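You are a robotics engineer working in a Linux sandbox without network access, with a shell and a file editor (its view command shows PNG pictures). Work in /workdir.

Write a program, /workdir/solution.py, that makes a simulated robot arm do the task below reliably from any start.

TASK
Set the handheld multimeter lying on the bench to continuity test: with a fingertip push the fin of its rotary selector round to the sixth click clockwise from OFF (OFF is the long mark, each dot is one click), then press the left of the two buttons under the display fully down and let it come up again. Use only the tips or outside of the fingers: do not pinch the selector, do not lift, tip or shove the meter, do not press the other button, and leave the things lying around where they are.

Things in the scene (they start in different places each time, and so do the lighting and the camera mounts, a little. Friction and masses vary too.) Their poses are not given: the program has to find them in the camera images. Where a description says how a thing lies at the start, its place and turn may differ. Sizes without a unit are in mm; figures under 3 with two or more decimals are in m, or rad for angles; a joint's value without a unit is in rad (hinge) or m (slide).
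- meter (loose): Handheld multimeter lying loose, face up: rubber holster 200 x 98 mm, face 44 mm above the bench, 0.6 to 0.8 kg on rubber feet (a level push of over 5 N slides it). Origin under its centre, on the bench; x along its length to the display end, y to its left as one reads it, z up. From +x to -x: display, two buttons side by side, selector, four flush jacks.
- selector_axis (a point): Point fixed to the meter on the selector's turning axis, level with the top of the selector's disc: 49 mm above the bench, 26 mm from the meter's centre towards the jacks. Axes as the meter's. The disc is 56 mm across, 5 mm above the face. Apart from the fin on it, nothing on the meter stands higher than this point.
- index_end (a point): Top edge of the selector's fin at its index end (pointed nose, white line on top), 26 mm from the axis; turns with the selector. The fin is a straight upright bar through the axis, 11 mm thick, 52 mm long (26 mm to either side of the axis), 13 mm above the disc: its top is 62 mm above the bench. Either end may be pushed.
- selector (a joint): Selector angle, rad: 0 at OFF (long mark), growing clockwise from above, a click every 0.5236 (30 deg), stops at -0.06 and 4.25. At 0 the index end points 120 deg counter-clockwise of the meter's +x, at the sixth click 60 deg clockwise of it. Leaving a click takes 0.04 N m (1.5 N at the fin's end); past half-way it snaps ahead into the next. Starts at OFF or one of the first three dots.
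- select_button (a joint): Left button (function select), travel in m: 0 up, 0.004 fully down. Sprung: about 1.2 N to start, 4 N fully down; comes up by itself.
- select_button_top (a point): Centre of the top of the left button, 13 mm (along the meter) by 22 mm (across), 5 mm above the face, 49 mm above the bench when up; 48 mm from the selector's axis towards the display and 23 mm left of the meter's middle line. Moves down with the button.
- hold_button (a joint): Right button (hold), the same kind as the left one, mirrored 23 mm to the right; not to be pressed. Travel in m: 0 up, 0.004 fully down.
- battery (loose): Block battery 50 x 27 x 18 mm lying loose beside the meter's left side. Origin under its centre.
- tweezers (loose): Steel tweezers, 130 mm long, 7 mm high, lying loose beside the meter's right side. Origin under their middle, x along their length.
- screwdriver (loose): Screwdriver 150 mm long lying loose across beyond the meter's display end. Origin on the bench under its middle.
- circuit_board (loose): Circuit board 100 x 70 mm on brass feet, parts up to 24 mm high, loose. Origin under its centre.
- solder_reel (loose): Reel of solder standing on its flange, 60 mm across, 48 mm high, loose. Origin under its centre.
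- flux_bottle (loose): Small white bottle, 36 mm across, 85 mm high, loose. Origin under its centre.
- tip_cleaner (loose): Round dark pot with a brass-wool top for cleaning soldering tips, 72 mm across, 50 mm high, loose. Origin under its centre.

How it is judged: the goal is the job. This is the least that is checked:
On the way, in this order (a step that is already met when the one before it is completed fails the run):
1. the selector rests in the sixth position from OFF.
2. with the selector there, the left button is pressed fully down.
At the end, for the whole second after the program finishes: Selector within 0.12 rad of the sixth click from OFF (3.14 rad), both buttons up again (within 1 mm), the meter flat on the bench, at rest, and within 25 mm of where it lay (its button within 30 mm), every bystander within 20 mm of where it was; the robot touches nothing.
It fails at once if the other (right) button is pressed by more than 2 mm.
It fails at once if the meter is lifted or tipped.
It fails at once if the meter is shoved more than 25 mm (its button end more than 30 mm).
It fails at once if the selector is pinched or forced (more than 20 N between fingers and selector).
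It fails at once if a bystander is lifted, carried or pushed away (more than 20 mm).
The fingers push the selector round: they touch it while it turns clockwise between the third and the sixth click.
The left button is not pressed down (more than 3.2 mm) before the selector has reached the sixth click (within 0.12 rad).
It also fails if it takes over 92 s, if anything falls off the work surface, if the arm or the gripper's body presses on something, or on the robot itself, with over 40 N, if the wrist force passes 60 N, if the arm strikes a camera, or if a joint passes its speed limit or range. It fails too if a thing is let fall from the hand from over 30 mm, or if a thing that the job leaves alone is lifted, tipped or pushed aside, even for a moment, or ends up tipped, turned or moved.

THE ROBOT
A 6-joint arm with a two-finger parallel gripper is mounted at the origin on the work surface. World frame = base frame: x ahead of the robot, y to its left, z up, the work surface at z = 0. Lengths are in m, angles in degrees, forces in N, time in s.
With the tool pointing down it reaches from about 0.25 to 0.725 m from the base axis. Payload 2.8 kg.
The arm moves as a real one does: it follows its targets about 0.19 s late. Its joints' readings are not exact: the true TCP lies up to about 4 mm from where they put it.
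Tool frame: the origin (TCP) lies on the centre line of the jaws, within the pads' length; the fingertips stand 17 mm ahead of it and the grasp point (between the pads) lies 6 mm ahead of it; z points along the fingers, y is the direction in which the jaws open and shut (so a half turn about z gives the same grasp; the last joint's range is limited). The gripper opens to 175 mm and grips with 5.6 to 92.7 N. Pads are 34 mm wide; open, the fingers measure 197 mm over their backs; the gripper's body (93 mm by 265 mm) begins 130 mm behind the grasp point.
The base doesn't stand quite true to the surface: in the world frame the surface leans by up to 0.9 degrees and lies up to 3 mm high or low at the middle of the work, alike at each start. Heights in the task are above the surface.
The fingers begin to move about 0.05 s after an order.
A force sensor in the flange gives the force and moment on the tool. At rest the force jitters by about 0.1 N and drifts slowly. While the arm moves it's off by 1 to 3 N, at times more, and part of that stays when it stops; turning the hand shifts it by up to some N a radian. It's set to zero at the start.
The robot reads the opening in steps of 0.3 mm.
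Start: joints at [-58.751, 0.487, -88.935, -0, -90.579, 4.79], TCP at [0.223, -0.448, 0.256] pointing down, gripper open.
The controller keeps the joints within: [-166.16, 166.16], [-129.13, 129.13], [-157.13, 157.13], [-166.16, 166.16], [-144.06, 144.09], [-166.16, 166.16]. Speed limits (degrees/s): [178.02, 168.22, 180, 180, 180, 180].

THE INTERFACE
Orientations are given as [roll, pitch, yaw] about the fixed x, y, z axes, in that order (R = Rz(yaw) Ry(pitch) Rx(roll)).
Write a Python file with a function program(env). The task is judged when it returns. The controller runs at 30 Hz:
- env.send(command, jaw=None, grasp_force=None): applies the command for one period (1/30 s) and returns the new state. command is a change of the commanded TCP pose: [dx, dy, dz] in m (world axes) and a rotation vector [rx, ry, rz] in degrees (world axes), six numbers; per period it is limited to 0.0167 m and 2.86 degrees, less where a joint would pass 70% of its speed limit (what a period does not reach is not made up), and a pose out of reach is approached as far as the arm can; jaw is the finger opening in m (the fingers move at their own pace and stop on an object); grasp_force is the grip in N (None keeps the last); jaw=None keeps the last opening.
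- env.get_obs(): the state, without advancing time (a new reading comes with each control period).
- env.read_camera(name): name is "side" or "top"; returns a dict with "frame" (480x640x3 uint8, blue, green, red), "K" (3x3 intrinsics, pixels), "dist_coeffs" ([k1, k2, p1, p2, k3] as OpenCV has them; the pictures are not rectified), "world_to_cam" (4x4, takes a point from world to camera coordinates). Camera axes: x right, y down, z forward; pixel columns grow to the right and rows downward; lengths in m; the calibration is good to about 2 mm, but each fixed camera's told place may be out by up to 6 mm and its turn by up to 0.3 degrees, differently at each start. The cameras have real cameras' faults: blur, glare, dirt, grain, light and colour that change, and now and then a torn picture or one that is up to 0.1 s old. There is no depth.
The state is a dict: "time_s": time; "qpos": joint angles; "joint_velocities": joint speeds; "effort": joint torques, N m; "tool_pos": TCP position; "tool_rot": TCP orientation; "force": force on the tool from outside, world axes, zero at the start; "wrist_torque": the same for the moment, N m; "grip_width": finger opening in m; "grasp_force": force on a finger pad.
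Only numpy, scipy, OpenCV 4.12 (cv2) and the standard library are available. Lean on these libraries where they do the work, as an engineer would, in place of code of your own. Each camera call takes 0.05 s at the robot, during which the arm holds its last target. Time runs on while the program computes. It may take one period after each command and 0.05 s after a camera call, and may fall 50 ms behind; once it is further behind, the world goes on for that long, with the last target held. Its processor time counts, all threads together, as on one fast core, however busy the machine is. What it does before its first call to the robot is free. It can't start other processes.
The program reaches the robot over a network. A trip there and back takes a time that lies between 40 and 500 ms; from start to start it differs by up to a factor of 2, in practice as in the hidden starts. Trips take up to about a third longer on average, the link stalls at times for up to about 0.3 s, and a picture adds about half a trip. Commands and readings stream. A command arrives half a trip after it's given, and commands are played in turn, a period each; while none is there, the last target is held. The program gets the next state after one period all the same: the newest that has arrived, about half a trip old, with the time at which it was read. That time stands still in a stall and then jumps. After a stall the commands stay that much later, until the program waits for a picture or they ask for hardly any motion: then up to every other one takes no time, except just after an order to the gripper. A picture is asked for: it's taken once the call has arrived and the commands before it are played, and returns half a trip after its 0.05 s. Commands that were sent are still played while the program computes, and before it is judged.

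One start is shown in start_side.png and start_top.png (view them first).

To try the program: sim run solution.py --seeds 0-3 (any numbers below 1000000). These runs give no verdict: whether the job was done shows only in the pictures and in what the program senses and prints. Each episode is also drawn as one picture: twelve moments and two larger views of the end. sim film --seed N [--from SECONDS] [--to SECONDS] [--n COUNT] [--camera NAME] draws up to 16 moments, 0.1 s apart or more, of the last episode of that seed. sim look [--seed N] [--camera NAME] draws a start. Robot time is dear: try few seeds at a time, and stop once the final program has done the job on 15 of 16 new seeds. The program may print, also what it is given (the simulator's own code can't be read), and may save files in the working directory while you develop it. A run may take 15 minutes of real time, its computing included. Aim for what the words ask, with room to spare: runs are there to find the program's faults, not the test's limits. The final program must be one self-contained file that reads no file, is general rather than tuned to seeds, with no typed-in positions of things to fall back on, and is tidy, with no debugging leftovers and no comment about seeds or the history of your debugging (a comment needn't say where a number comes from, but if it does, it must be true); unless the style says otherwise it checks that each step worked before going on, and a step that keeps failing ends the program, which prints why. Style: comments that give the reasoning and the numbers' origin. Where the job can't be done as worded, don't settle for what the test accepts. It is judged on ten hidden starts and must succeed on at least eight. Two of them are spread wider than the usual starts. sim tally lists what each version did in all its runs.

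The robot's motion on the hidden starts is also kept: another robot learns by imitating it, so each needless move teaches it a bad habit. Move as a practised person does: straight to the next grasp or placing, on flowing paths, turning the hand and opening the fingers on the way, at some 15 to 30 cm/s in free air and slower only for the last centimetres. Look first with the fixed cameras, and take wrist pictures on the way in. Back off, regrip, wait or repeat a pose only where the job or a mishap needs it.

View /workdir/start_side.png

View /workdir/start_top.png

```bash
cd /workdir; ls -la; sim --help; sim run --help; sim look --help; sim film --help; nproc; python -V
```

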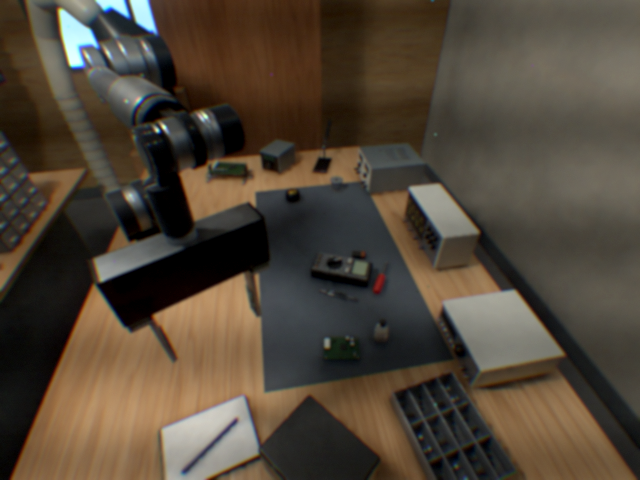

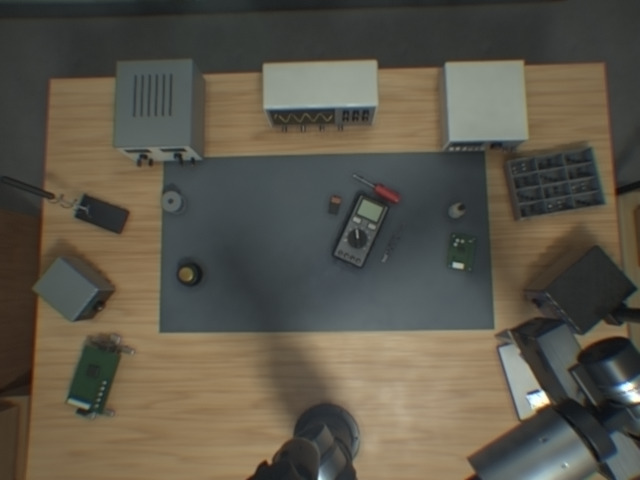

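```text
total 676
drwxr-xr-x  3 agent agent   4096 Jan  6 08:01 .
drwxr-xr-x 23 root  root    4096 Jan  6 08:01 ..
drwxr-xr-x  2 agent agent   4096 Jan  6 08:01 pics
-rw-r--r--  1 agent agent 368190 Jan  1  1970 start_side.png
-rw-r--r--  1 agent agent 309172 Jan  1  1970 start_top.png
usage: sim [-h] {run,look,film,tally} ...

positional arguments:
  {run,look,film,tally}

options:
  -h, --help            show this help message and exit
usage: sim run [-h] [--seeds SEEDS] [--film] program

positional arguments:
  program

options:
  -h, --help     show this help message and exit
  --seeds SEEDS
  --film
usage: sim look [-h] [--seed SEED] [--camera CAMERA]

options:
  -h, --help       show this help message and exit
  --seed SEED
  --camera CAMERA
usage: sim film [-h] [--seed SEED] [--from START] [--to STOP] [--n N]
                [--camera CAMERA]

options:
  -h, --help       show this help message and exit
  --seed SEED
  --from START
  --to STOP
  --n N
  --camera CAMERA
4
Python 3.13.15
```

```bash
cd /workdir; mkdir -p data; cat > grab.py <<'E'
import numpy as np, pickle, time, os
def program(env):
    o=env.get_obs(); 
    out={'obs':o,'top':[],'side':[]}
    for i in range(4):
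        for c in('top','side'):
            out[c].append(env.read_camera(c))
    print(o, env.get_obs()['time_s'])
    for c in('top','side'):
        print({k:v for k,v in out[c][0].items() if k!='frame'})
    pickle.dump(out,open('data/g_%d.pkl'%time.time_ns(),'wb'))
E
time sim run grab.py --seeds 0-1; ls data pics; time sim look --seed 2 --camera top; python -c "import matplotlib" ; pip list 2>/dev/null
```

```text
seed 0: ran (4.53 s)
  peaks (forces smoothed over 0.04 s; joint_speed as a share of its limit): {'wrist_N': 0.03, 'joint_speed': 0.0}
  printed:
    {'time_s': 0.0, 'qpos': array([-5.87509728e+01,  5.11548505e-01, -8.89801881e+01,  6.74397432e-03,
           -9.05787630e+01,  4.78962206e+00]), 'joint_velocities': array([ 0.05188139, -0.02870127, -0.11055325, -0.04329872, -0.08514433,
           -0.01225722]), 'effort': array([-2.24298397e-01, -2.60743081e+01,  2.56397362e+01, -1.27371406e+00,
           -2.28823693e-02,  4.93137045e-03]), 'tool_pos': array([ 0.22264228, -0.44732856,  0.25490395]), 'tool_rot': array([-1.79999166e+02,  7.08164792e-02, -6.35405304e+01]), 'force': array([0., 0., 0.]), 'wrist_torque': array([-8.22843576e-05, -1.15776720e-03,  7.00345420e-04]), 'grasp_force': 0.0, 'grip_width': 0.1749} 3.1167
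    {'K': array([[426.42666667,   0.        , 319.5       ],
           [  0.        , 426.42666667, 239.5       ],
           [  0.        ,   0.        ,   1.        ]]), 'dist_coeffs': array([-0.05,  0.06,  0.  ,  0.  ,  0.  ]), 'world_to_cam': array([[-0.00733446, -0.99997063, -0.00222409, -0.01567314],
           [-0.99196875,  0.00755659, -0.12625723,  0.53543637],
           [ 0.12627033,  0.0012802 , -0.99199504,  1.14217223],
           [ 0.        ,  0.        ,  0.        ,  1.        ]])}
    {'K': array([[333.42857143,   0.        , 322.35714286],
           [  0.        , 333.42857143, 248.07142857],
           [  0.        ,   0.        ,   1.        ]]), 'dist_coeffs': array([-0.0317,  0.    ,  0.    ,  0.    ,  0.    ]), 'world_to_cam': array([[ 0.98504539, -0.17173979,  0.01382086, -0.52829767],
           [-0.09961658, -0.63314229, -0.76759845,  0.09357527],
           [ 0.14057777,  0.75474253, -0.64078203,  1.12060272],
           [ 0.        ,  0.        ,  0.        ,  1.        ]])}
seed 1: ran (4.17 s)
  peaks (forces smoothed over 0.04 s; joint_speed as a share of its limit): {'wrist_N': 0.03, 'joint_speed': 0.0}
  printed:
    {'time_s': 0.0, 'qpos': array([-5.87508357e+01,  5.11674177e-01, -8.89803793e+01,  6.60747749e-03,
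           -9.05787243e+01,  4.78998477e+00]), 'joint_velocities': array([-0.0197864 ,  0.02181952, -0.09526774, -0.00447901,  0.11428474,
            0.07817107]), 'effort': array([-2.21627464e-01, -2.60904593e+01,  2.56458322e+01, -1.27188492e+00,
           -9.27188904e-03,  1.14744259e-02]), 'tool_pos': array([ 0.22264199, -0.44732757,  0.25490133]), 'tool_rot': array([-1.79999326e+02,  7.10822887e-02, -6.35407574e+01]), 'force': array([0., 0., 0.]), 'wrist_torque': array([0.01341918, 0.0089456 , 0.00505649]), 'grasp_force': 0.0, 'grip_width': 0.1749} 2.7667
    {'K': array([[426.42666667,   0.        , 319.5       ],
           [  0.        , 426.42666667, 239.5       ],
           [  0.        ,   0.        ,   1.        ]]), 'dist_coeffs': array([-0.05,  0.06,  0.  ,  0.  ,  0.  ]), 'world_to_cam': array([[-0.01999256, -0.99977132, -0.00759003,  0.00595896],
           [-0.99058304,  0.02083613, -0.13531851,  0.53116665],
           [ 0.13544571,  0.00481319, -0.99077308,  1.16034018],
           [ 0.        ,  0.        ,  0.        ,  1.        ]])}
    {'K': array([[333.42857143,   0.        , 322.35714286],
           [  0.        , 333.42857143, 248.07142857],
           [  0.        ,   0.        ,   1.        ]]), 'dist_coeffs': array([-0.0317,  0.    ,  0.    ,  0.    ,  0.    ]), 'world_to_cam': array([[ 0.9808936 , -0.19403169, -0.01412251, -0.5205176 ],
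           [-0.13673513, -0.63596002, -0.75951192,  0.11846387],
           [ 0.13838802,  0.74693143, -0.65034006,  1.12101544],
           [ 0.        ,  0.        ,  0.        ,  1.        ]])}
2 run
data:
g_1799222546685714487.pkl
g_1799222546971588708.pkl

pics:
picture: /workdir/pics/look_1.png

real	0m17.513s
user	0m0.063s
sys	0m0.013s

real	0m6.090s
user	0m0.060s
sys	0m0.009s
Traceback (most recent call last):
  File "<string>", line 1, in <module>
    import matplotlib
ModuleNotFoundError: No module named 'matplotlib'
```

```bash
cd /workdir; cat > zoom.py <<'E'
import pickle,glob,cv2,numpy as np,sys
fs=sorted(glob.glob('data/g_*.pkl'))
rows=[]
for f in fs[:2]:
    d=pickle.load(open(f,'rb'))
    t=np.mean([c['frame'] for c in d['top']],0).astype(np.uint8)
    s=np.mean([c['frame'] for c in d['side']],0).astype(np.uint8)
    if not rows: cv2.imwrite('pics/z0.png',np.hstack([cv2.resize(x[180:280,310:410],None,fx=8,fy=8,interpolation=cv2.INTER_CUBIC) for x in(t,d['top'][0]['frame'])]))
    rows.append(np.hstack([t,s]))
cv2.imwrite('pics/z.png',np.vstack(rows))
E
python zoom.py; ls pics; python -c "import cv2;print(cv2.imread('pics/look_1.png').shape)"
```

View /workdir/pics/z.png

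View /workdir/pics/z0.png

View /workdir/pics/look_1.png

```text
look_1.png
z.png
z0.png
(480, 640, 3)
```

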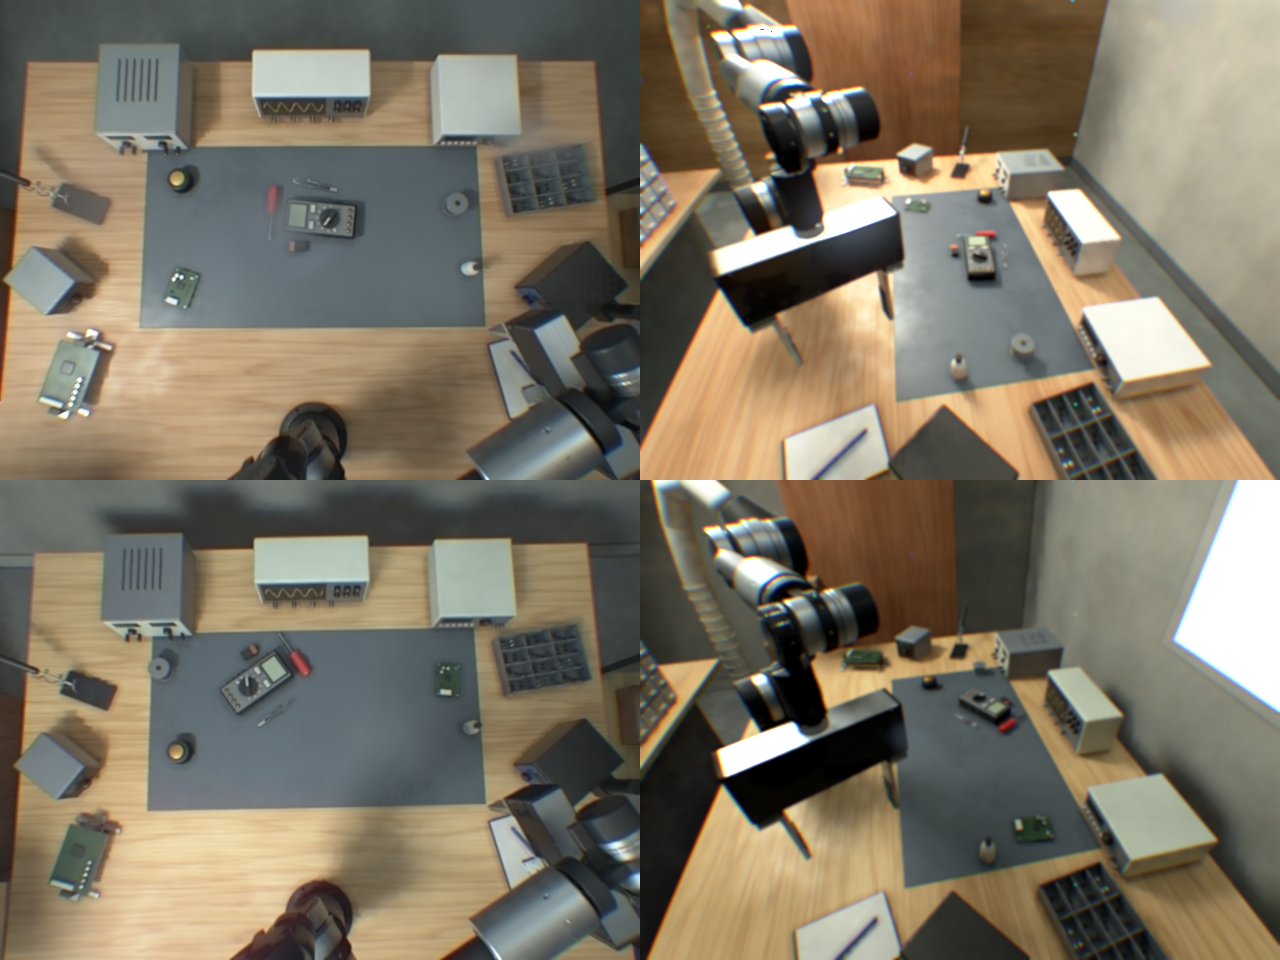

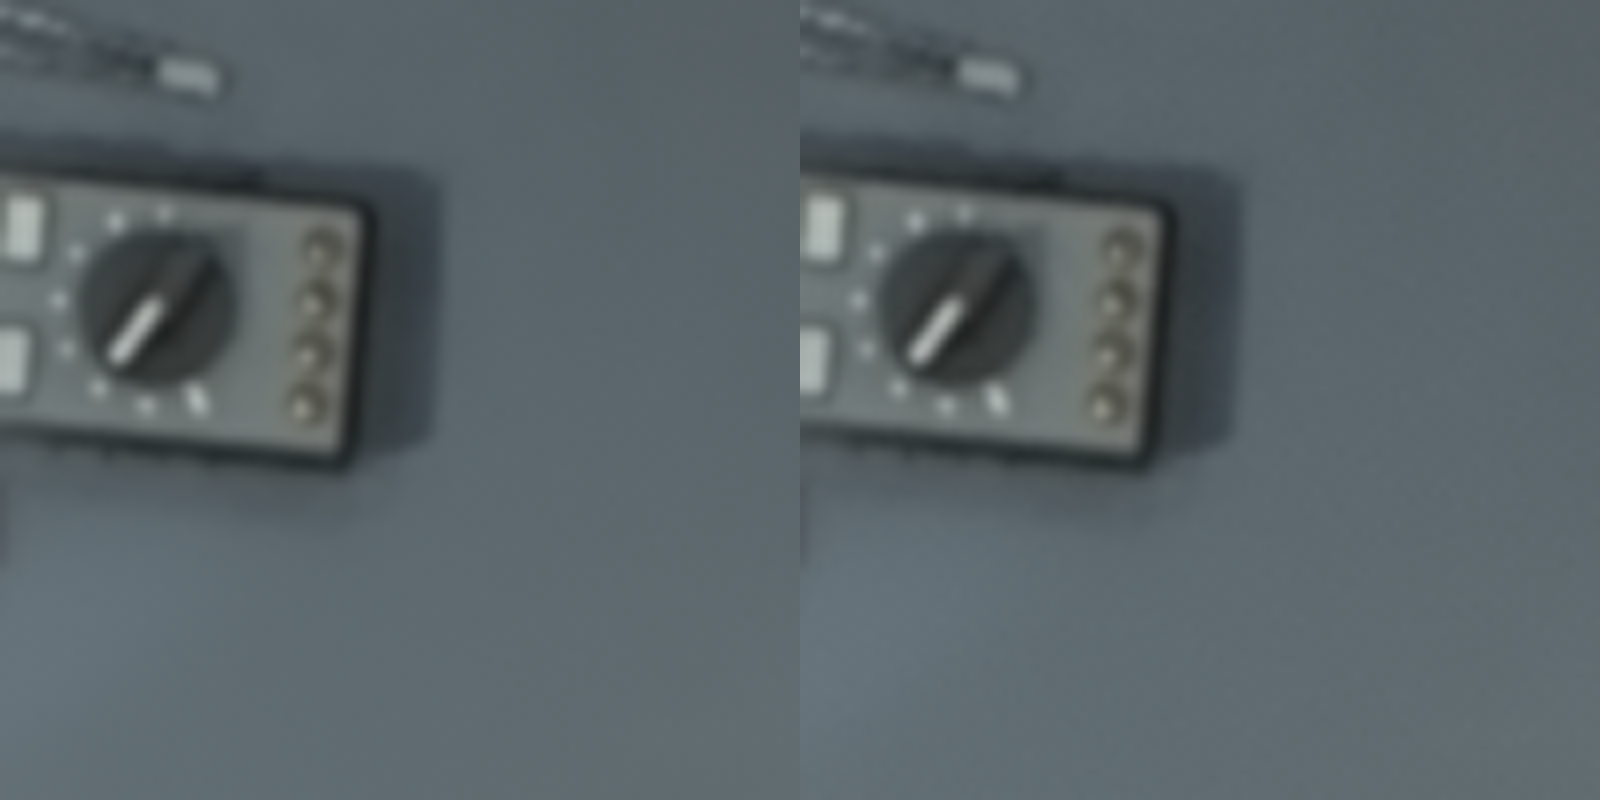

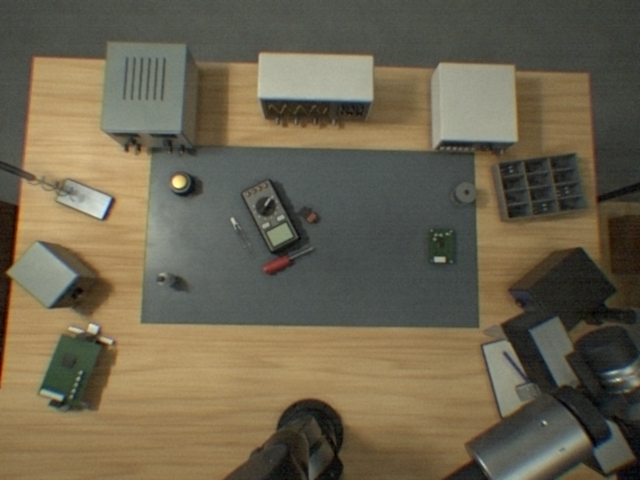

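```bash
cd /workdir; cat > exp1.py <<'E'
import numpy as np, pickle, time
from scipy.spatial.transform import Rotation as Rot
def program(env):
    o=env.get_obs(); log=[]; shots=[]
    st={'p':np.array(o['tool_pos']),'R':Rot.from_euler('xyz',o['tool_rot'],degrees=True)}
    def snap():
        d={c:env.read_camera(c) for c in('top','side')}; d['obs']=env.send(np.zeros(6)); shots.append(d)
    def go(p,R,T):
        p0,R0=st['p'],st['R']; n=int(T*30); rv=(R*R0.inv()).as_rotvec(degrees=True); s0=0
        for i in range(1,n+1):
            u=i/n; s=u**3*(10-15*u+6*u*u)
            log.append((st['p'],env.send(np.r_[(p-p0)*(s-s0),rv*(s-s0)],jaw=0.0,grasp_force=20))); s0=s; st['p']=p0+(p-p0)*s
        st['R']=R
        for i in range(15): log.append((st['p'],env.send(np.zeros(6))))
        o=log[-1][1]; print(np.round(o['tool_pos']-p,4),o['tool_rot'].round(1),o['qpos'].round(0),o['force'].round(2),o['grip_width'])
    def R(yaw,tilt=0): return Rot.from_euler('y',-tilt,degrees=True)*Rot.from_euler('xyz',[180,0,yaw],degrees=True)
    snap()
    P=np.array([0.5,0,0.12])
    go(P,R(0),3); snap()
    go(P,R(-90),1.5); snap()
    go(P,R(-90,30),1.2); snap()
    go(P,R(0,30),1.5); snap()
    go(np.array([0.35,-0.1,0.12]),R(0,30),1.5); snap()
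    pickle.dump((shots,log),open('data/e1_%d.pkl'%time.time_ns(),'wb'))
E
sim run exp1.py --seeds 2 --film; ls pics
cat > z1.py <<'E'
import pickle,glob,cv2,numpy as np
def proj(c,P):
    T=c['world_to_cam'];return cv2.projectPoints(np.array(P,float).reshape(-1,3),cv2.Rodrigues(T[:3,:3])[0],T[:3,3],c['K'],c['dist_coeffs'])[0].reshape(-1,2)
sh,log=pickle.load(open(sorted(glob.glob('data/e1_*'))[-1],'rb'))
rows=[]
for cam in('top','side'):
    r=[]
    for s in sh[1:]:
        u=proj(s[cam],s['obs']['tool_pos'])[0]
        im=cv2.getRectSubPix(s[cam]['frame'],(100,140),(float(u[0]),float(u[1]-(10 if cam=='side' else -10))))
        r.append(cv2.resize(im,None,fx=4,fy=4,interpolation=cv2.INTER_CUBIC))
    rows.append(np.hstack(r))
cv2.imwrite('pics/z.png',np.vstack(rows))
E
python z1.py
```

View /workdir/pics/z.png

```text
seed 2: ran (16.17 s)
  peaks (forces smoothed over 0.04 s; joint_speed as a share of its limit): {'wrist_N': 0.93, 'joint_speed': 0.48}
  printed:
    [ 0.     -0.0005  0.0008] [-1.8e+02 -1.0e-01 -0.0e+00] [   5.    3. -102.    0.  -75.    5.] [-0.68  1.2  -0.25] 0.000318
    [ 0.0005 -0.0002  0.0006] [-1.799e+02 -1.000e-01 -8.060e+01] [   5.    3. -102.   -0.  -75.   85.] [-0.63 -0.92 -0.05] 0.000318
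    [ 0.0001 -0.0004  0.0003] [-150.5   -4.7  -82. ] [   8.  -30. -136.   -6.  -44.   92.] [-0.4  -0.46 -0.04] 0.000318
    [ 0.0002 -0.0002  0.0008] [179.9 -30.1   0. ] [   8.  -30. -136.   -6.  -44.   11.] [-0.89  1.23  0.75] 0.000318
    [0.0004 0.0002 0.0004] [-1.80e+02 -3.01e+01  1.00e-01] [ -20.  -64. -151.   11.  -65.  -22.] [0.19 1.61 0.44] 0.000318
seed 2 drawn, picture: /workdir/pics/film_3_2.png
1 run
film_3_2.png
look_1.png
z.png
z0.png
```

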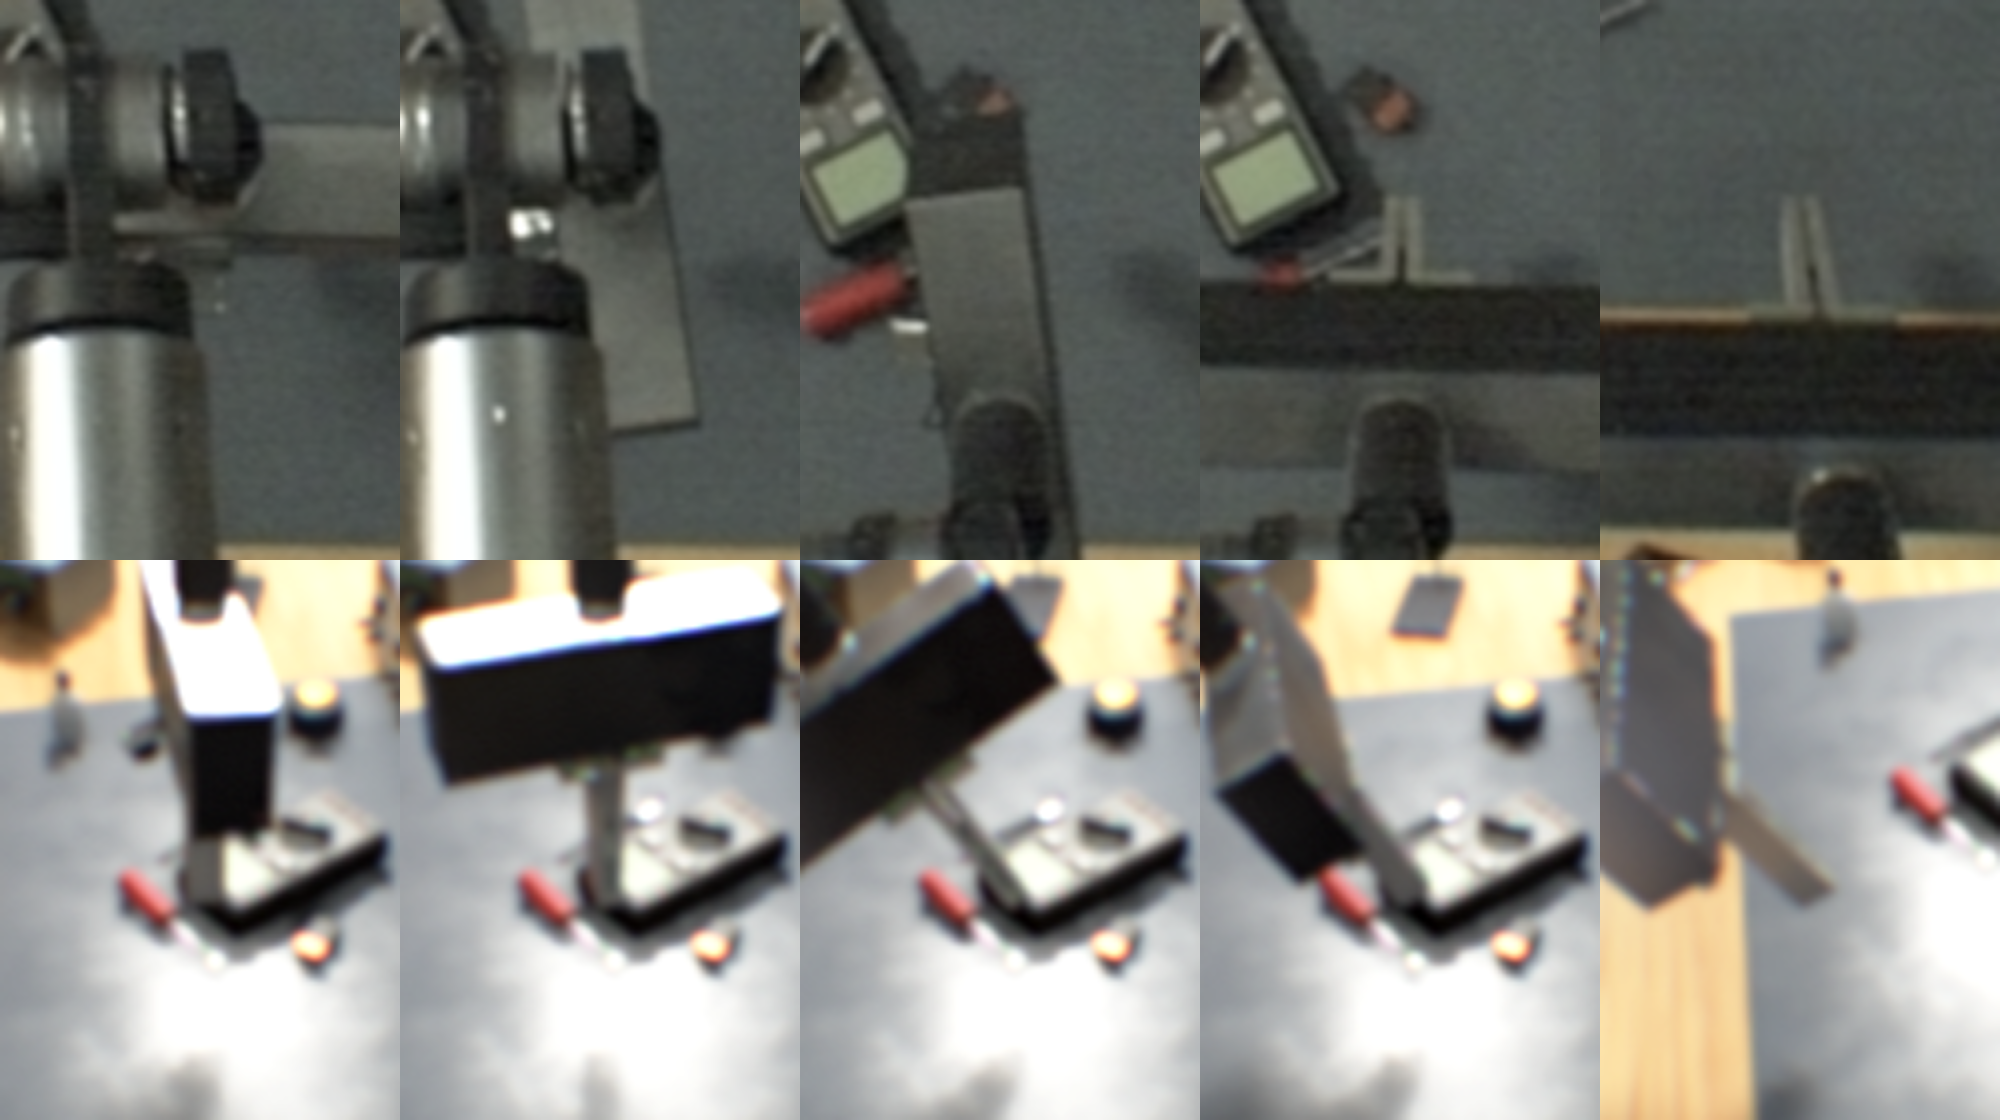

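View /workdir/pics/film_3_2.png

```bash
cd /workdir; sim film --seed 2 --from 5 --to 8 --n 2 --camera foo; python - <<'E'
import pickle,glob,numpy as np
np.set_printoptions(precision=2,suppress=True,linewidth=200)
sh,log=pickle.load(open(sorted(glob.glob('data/e1_*'))[-1],'rb'))
for p,o in log[::4]: print(round(o['time_s'],2),p*1e3,o['tool_pos']*1e3,o['force'],o['wrist_torque'],o['grip_width'])
E
```

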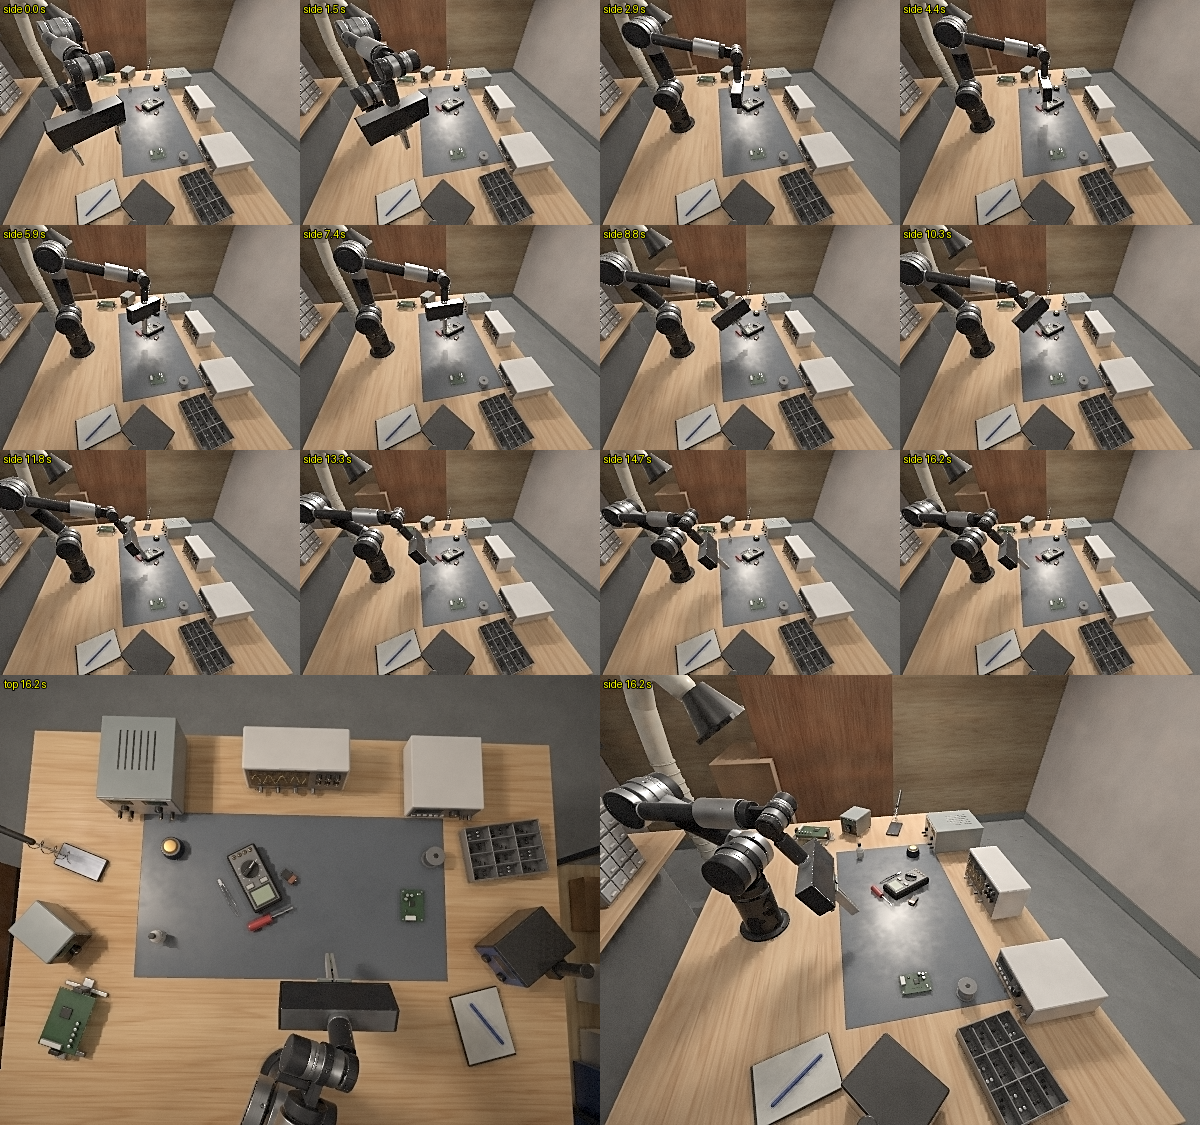

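```text
0.55 [ 222.64 -447.33  254.9 ] [ 222.64 -447.33  254.9 ] [-0.01 -0.13  0.26] [-0.   -0.01 -0.01] 0.1749
0.68 [ 222.87 -446.96  254.79] [ 222.64 -447.33  254.9 ] [0.11 0.31 0.22] [-0.02 -0.02  0.01] 0.1749
0.82 [ 224.34 -444.59  254.08] [ 222.64 -447.33  254.9 ] [0.15 0.35 0.25] [ 0. -0.  0.] 0.159318
0.95 [ 227.97 -438.73  252.31] [ 222.64 -447.33  254.9 ] [0.17 0.2  0.15] [-0.    0.01 -0.  ] 0.126882
1.08 [ 234.37 -428.42  249.2 ] [ 223.32 -445.53  254.29] [ 0.16 -1.13  0.23] [-0.07  0.03 -0.01] 0.09317399999999999
1.22 [ 243.84 -413.15  244.59] [ 226.58 -440.28  252.84] [-0.93 -1.07  0.27] [-0.05  0.02 -0.  ] 0.059466
1.34 [ 256.44 -392.81  238.46] [ 232.19 -431.9   250.57] [-0.37 -1.26 -0.79] [-0.06  0.03 -0.  ] 0.027666
1.48 [ 272.04 -367.66  230.88] [ 241.51 -417.39  246.37] [ 0.39 -1.13 -1.17] [-0.05  0.02  0.01] 0.0022259999999999997
1.62 [ 290.28 -338.24  222.01] [ 253.33 -398.69  240.85] [ 0.52 -0.55 -0.72] [-0.04  0.03 -0.02] 0.000318
1.75 [ 310.69 -305.33  212.08] [ 268.01 -375.31  233.89] [-0.25 -1.44 -0.27] [-0.04  0.03 -0.  ] 0.000318
1.88 [ 332.67 -269.88  201.39] [ 285.43 -347.57  225.61] [ 0.11 -0.53  1.26] [-0.05  0.05 -0.  ] 0.000318
2.01 [ 355.55 -232.98  190.26] [ 303.88 -318.19  216.82] [-2.33  0.82 -1.  ] [-0.04  0.03 -0.  ] 0.000318
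2.14 [ 378.61 -195.79  179.04] [ 325.26 -284.08  206.59] [-0.26 -0.22  0.3 ] [-0.02  0.04  0.01] 0.000318
2.28 [ 401.12 -159.47  168.09] [ 349.18 -245.79  195.09] [ 1.91 -0.26 -0.21] [-0.    0.   -0.01] 0.000318
2.42 [ 422.4  -125.16  157.75] [ 372.23 -209.05  185.01] [-1.74  1.62  0.31] [0.02 0.01 0.  ] 0.000318
2.55 [441.79 -93.88 148.31] [ 395.07 -172.72  175.12] [-0.94  0.32  0.94] [ 0.01 -0.01 -0.02] 0.000318
2.67 [458.76 -66.51 140.06] [ 414.16 -139.64  164.14] [-1.09  1.5  -1.41] [ 0.05 -0.   -0.  ] 0.000318
2.82 [472.89 -43.72 133.19] [ 434.03 -105.09  152.75] [-1.39  0.41 -1.62] [ 0.05 -0.02  0.  ] 0.000318
2.95 [483.94 -25.91 127.81] [451.54 -76.43 144.22] [-0.11  0.69  0.44] [ 0.07 -0.02  0.01] 0.000318
3.08 [491.84 -13.15 123.97] [466.27 -52.02 136.84] [ 0.51  1.82 -0.13] [ 0.07 -0.02 -0.  ] 0.000318
3.22 [496.8   -5.16 121.56] [478.16 -32.45 130.91] [-0.17  0.44 -0.44] [ 0.07 -0.01  0.01] 0.000318
3.35 [499.26  -1.2  120.36] [487.87 -18.25 126.54] [1.03 0.82 0.63] [ 0.05 -0.02  0.01] 0.000318
3.48 [499.97  -0.05 120.01] [494.21  -8.95 123.31] [-0.06  1.99  0.07] [ 0.07 -0.02 -0.  ] 0.000318
3.62 [500.   0. 120.] [497.76  -3.69 121.57] [-0.31  1.16  0.35] [ 0.05 -0.01  0.  ] 0.000318
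3.75 [500.   0. 120.] [499.33  -1.44 120.96] [-0.51  1.45  0.45] [ 0.02 -0.    0.  ] 0.000318
3.88 [500.   0. 120.] [499.85  -0.79 120.85] [-0.33  1.45  0.31] [-0.    0.02 -0.01] 0.000318
4.02 [500.   0. 120.] [500.03  -0.53 120.78] [-0.68  1.2  -0.25] [-0.   -0.01  0.  ] 0.000318
4.74 [500.   0. 120.] [500.11  -0.21 120.61] [-0.32  1.14  0.13] [-0.    0.02  0.01] 0.000318
4.88 [500.   0. 120.] [500.11  -0.21 120.6 ] [-0.14  1.22  0.41] [ 0.    0.01 -0.02] 0.000318
5.02 [500.   0. 120.] [500.11  -0.21 120.6 ] [-0.32  1.7  -0.12] [-0.01  0.02  0.01] 0.000318
5.15 [500.   0. 120.] [500.11  -0.2  120.6 ] [-0.58  0.62 -0.15] [-0.02  0.01 -0.  ] 0.000318
5.28 [500.   0. 120.] [500.11  -0.15 120.59] [-0.17  0.97  0.38] [ 0.01 -0.   -0.01] 0.000318
5.42 [500.   0. 120.] [500.1   -0.09 120.57] [-1.1   1.71  0.1 ] [ 0.   -0.01  0.  ] 0.000318
5.55 [500.   0. 120.] [500.11  -0.18 120.55] [-0.62  0.6   0.08] [0.02 0.01 0.  ] 0.000318
5.68 [500.   0. 120.] [500.13  -0.18 120.52] [ 0.92 -0.13 -0.42] [ 0.02  0.01 -0.01] 0.000318
5.82 [500.   0. 120.] [500.29  -0.17 120.61] [ 0.33  0.07 -0.71] [0.02 0.01 0.  ] 0.000318
5.95 [500.   0. 120.] [500.37  -0.16 120.6 ] [-0.6  -0.21 -0.54] [ 0.02  0.02 -0.03] 0.000318
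6.08 [500.   0. 120.] [500.44  -0.15 120.6 ] [-1.02 -0.75  0.07] [0.03 0.01 0.  ] 0.000318
6.22 [500.   0. 120.] [500.49  -0.14 120.6 ] [-0.01 -0.88 -0.09] [-0.01  0.02 -0.  ] 0.000318
6.35 [500.   0. 120.] [500.52  -0.15 120.6 ] [-0.3   0.06  0.13] [0.04 0.02 0.02] 0.000318
6.48 [500.   0. 120.] [500.53  -0.2  120.61] [-0.33 -0.61  0.11] [ 0.01 -0.01  0.  ] 0.000318
6.62 [500.   0. 120.] [500.54  -0.23 120.61] [-0.63 -0.92 -0.05] [ 0.03 -0.    0.01] 0.000318
7.34 [500.   0. 120.] [500.54  -0.26 120.61] [-0.91 -0.63 -0.3 ] [-0.    0.02  0.01] 0.000318
7.47 [500.   0. 120.] [500.33  -0.28 120.61] [-0.93 -0.85  0.1 ] [0.02 0.01 0.  ] 0.000318
7.61 [500.   0. 120.] [500.08  -0.38 120.53] [ 0.15 -0.58  1.01] [ 0.    0.01 -0.  ] 0.000318
7.73 [500.   0. 120.] [500.12  -0.44 119.4 ] [ 0.28 -0.72 -0.5 ] [ 0.02 -0.02  0.01] 0.000318
7.87 [500.   0. 120.] [499.96  -0.51 119.35] [-0.69 -0.5   0.35] [0.02 0.1  0.  ] 0.000318
8.01 [500.   0. 120.] [499.93  -0.61 119.66] [-0.05 -0.34  1.15] [0.02 0.27 0.02] 0.000318
8.14 [500.   0. 120.] [499.66  -0.73 120.1 ] [-0.68 -0.4   0.98] [0.03 0.5  0.01] 0.000318
8.28 [500.   0. 120.] [499.33  -0.79 120.55] [-1.3  -0.9   0.26] [0.01 0.74 0.02] 0.000318
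8.41 [500.   0. 120.] [499.08  -0.68 120.84] [-0.53 -0.61  0.45] [0.02 0.91 0.02] 0.000318
8.54 [500.   0. 120.] [499.02  -0.43 120.99] [-0.81 -0.35  0.02] [0.03 1.01 0.04] 0.000318
8.68 [500.   0. 120.] [499.6   -0.26 121.1 ] [-0.66 -0.22  0.47] [0.01 1.03 0.  ] 0.000318
8.81 [500.   0. 120.] [500.08  -0.34 120.62] [-0.34 -1.29  0.47] [0.01 1.03 0.01] 0.000318
9.54 [500.   0. 120.] [500.13  -0.3  120.61] [-0.68 -0.86  0.05] [0.01 1.05 0.01] 0.000318
9.68 [500.   0. 120.] [500.13  -0.3  120.61] [-0.9  -0.18  0.47] [0.01 1.03 0.03] 0.000318
9.81 [500.   0. 120.] [500.13  -0.3  120.62] [-0.64 -0.39  0.11] [0.02 1.02 0.03] 0.000318
9.94 [500.   0. 120.] [500.13  -0.3  120.61] [-0.76 -1.31  0.27] [ 0.01  1.03 -0.01] 0.000318
10.07 [500.   0. 120.] [500.12  -0.3  120.61] [-0.7  -0.9   0.36] [0.02 1.03 0.01] 0.000318
10.21 [500.   0. 120.] [500.13  -0.3  120.62] [-0.95 -0.64  0.46] [ 0.01  1.04 -0.  ] 0.000318
10.34 [500.   0. 120.] [500.14  -0.29 120.63] [-0.55 -0.2   0.95] [ 0.01  1.02 -0.  ] 0.000318
10.47 [500.   0. 120.] [500.15  -0.28 120.64] [-0.95 -0.06 -0.06] [ 0.02  1.03 -0.02] 0.000318
10.61 [500.   0. 120.] [500.17  -0.28 120.67] [ 0.06 -0.06  0.02] [ 0.01  1.03 -0.  ] 0.000318
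10.74 [500.   0. 120.] [500.19  -0.27 120.7 ] [-0.09  1.    0.45] [0.   1.03 0.  ] 0.000318
10.88 [500.   0. 120.] [500.21  -0.26 120.73] [-1.23  0.89  1.11] [ 0.02  1.   -0.03] 0.000318
11.01 [500.   0. 120.] [500.24  -0.25 120.76] [-0.37  0.76  1.09] [-0.    1.03 -0.01] 0.000318
11.14 [500.   0. 120.] [500.25  -0.25 120.78] [-0.67  1.45  0.06] [-0.01  1.03 -0.02] 0.000318
11.28 [500.   0. 120.] [500.26  -0.25 120.78] [-0.87  1.82  1.18] [-0.02  1.03 -0.  ] 0.000318
11.41 [500.   0. 120.] [500.26  -0.25 120.78] [-0.76  1.28  0.93] [-0.    1.03 -0.02] 0.000318
12.14 [500.   0. 120.] [500.13  -0.15 120.62] [-0.49  1.31  0.34] [ 0.    1.02 -0.01] 0.000318
12.28 [499.08  -0.61 120.  ] [500.13  -0.26 120.61] [-0.68  1.04  0.58] [-0.02  1.03 -0.  ] 0.000318
12.41 [493.66  -4.23 120.  ] [500.12  -0.31 120.62] [-0.84  1.45  0.19] [-0.01  1.02 -0.  ] 0.000318
12.54 [481.72 -12.19 120.  ] [499.57  -0.76 120.72] [-0.27  1.45  0.4 ] [ 0.03  1.   -0.  ] 0.000318
12.68 [463.42 -24.39 120.  ] [495.8   -3.49 120.94] [0.16 1.76 0.98] [0.04 0.95 0.01] 0.000318
12.81 [440.5  -39.67 120.  ] [484.95 -10.45 120.55] [0.08 2.43 1.37] [0.05 0.96 0.03] 0.000318
12.94 [415.65 -56.23 120.  ] [468.8  -21.39 120.74] [0.05 1.97 1.13] [0.05 0.97 0.02] 0.000318
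13.07 [391.97 -72.02 120.  ] [449.14 -34.75 120.98] [0.19 1.81 0.  ] [ 0.02  0.99 -0.01] 0.000318
13.21 [372.3  -85.13 120.  ] [424.1  -51.9  121.35] [-0.03  0.88 -0.27] [-0.01  1.03 -0.  ] 0.000318
13.33 [358.69 -94.21 120.  ] [402.2  -67.   121.65] [-0.69  1.71 -0.15] [-0.03  1.05 -0.01] 0.000318
13.47 [351.73 -98.85 120.  ] [380.56 -81.97 121.89] [-0.14  1.04  0.31] [-0.05  1.09 -0.04] 0.000318
13.61 [350.02 -99.99 120.  ] [365.42 -92.42 121.98] [-1.41 -0.04  0.49] [-0.04  1.09 -0.04] 0.000318
13.74 [ 350. -100.  120.] [356.28 -98.54 121.92] [-1.19  0.3  -0.23] [-0.04  1.08 -0.03] 0.000318
13.88 [ 350. -100.  120.] [ 352.14 -100.29  121.33] [-0.72  1.21  0.21] [-0.01  1.05 -0.02] 0.000318
14.01 [ 350. -100.  120.] [350.77 -99.99 120.61] [-0.73  1.09  0.28] [ 0.    1.03 -0.01] 0.000318
refused: cameras: side, top
```

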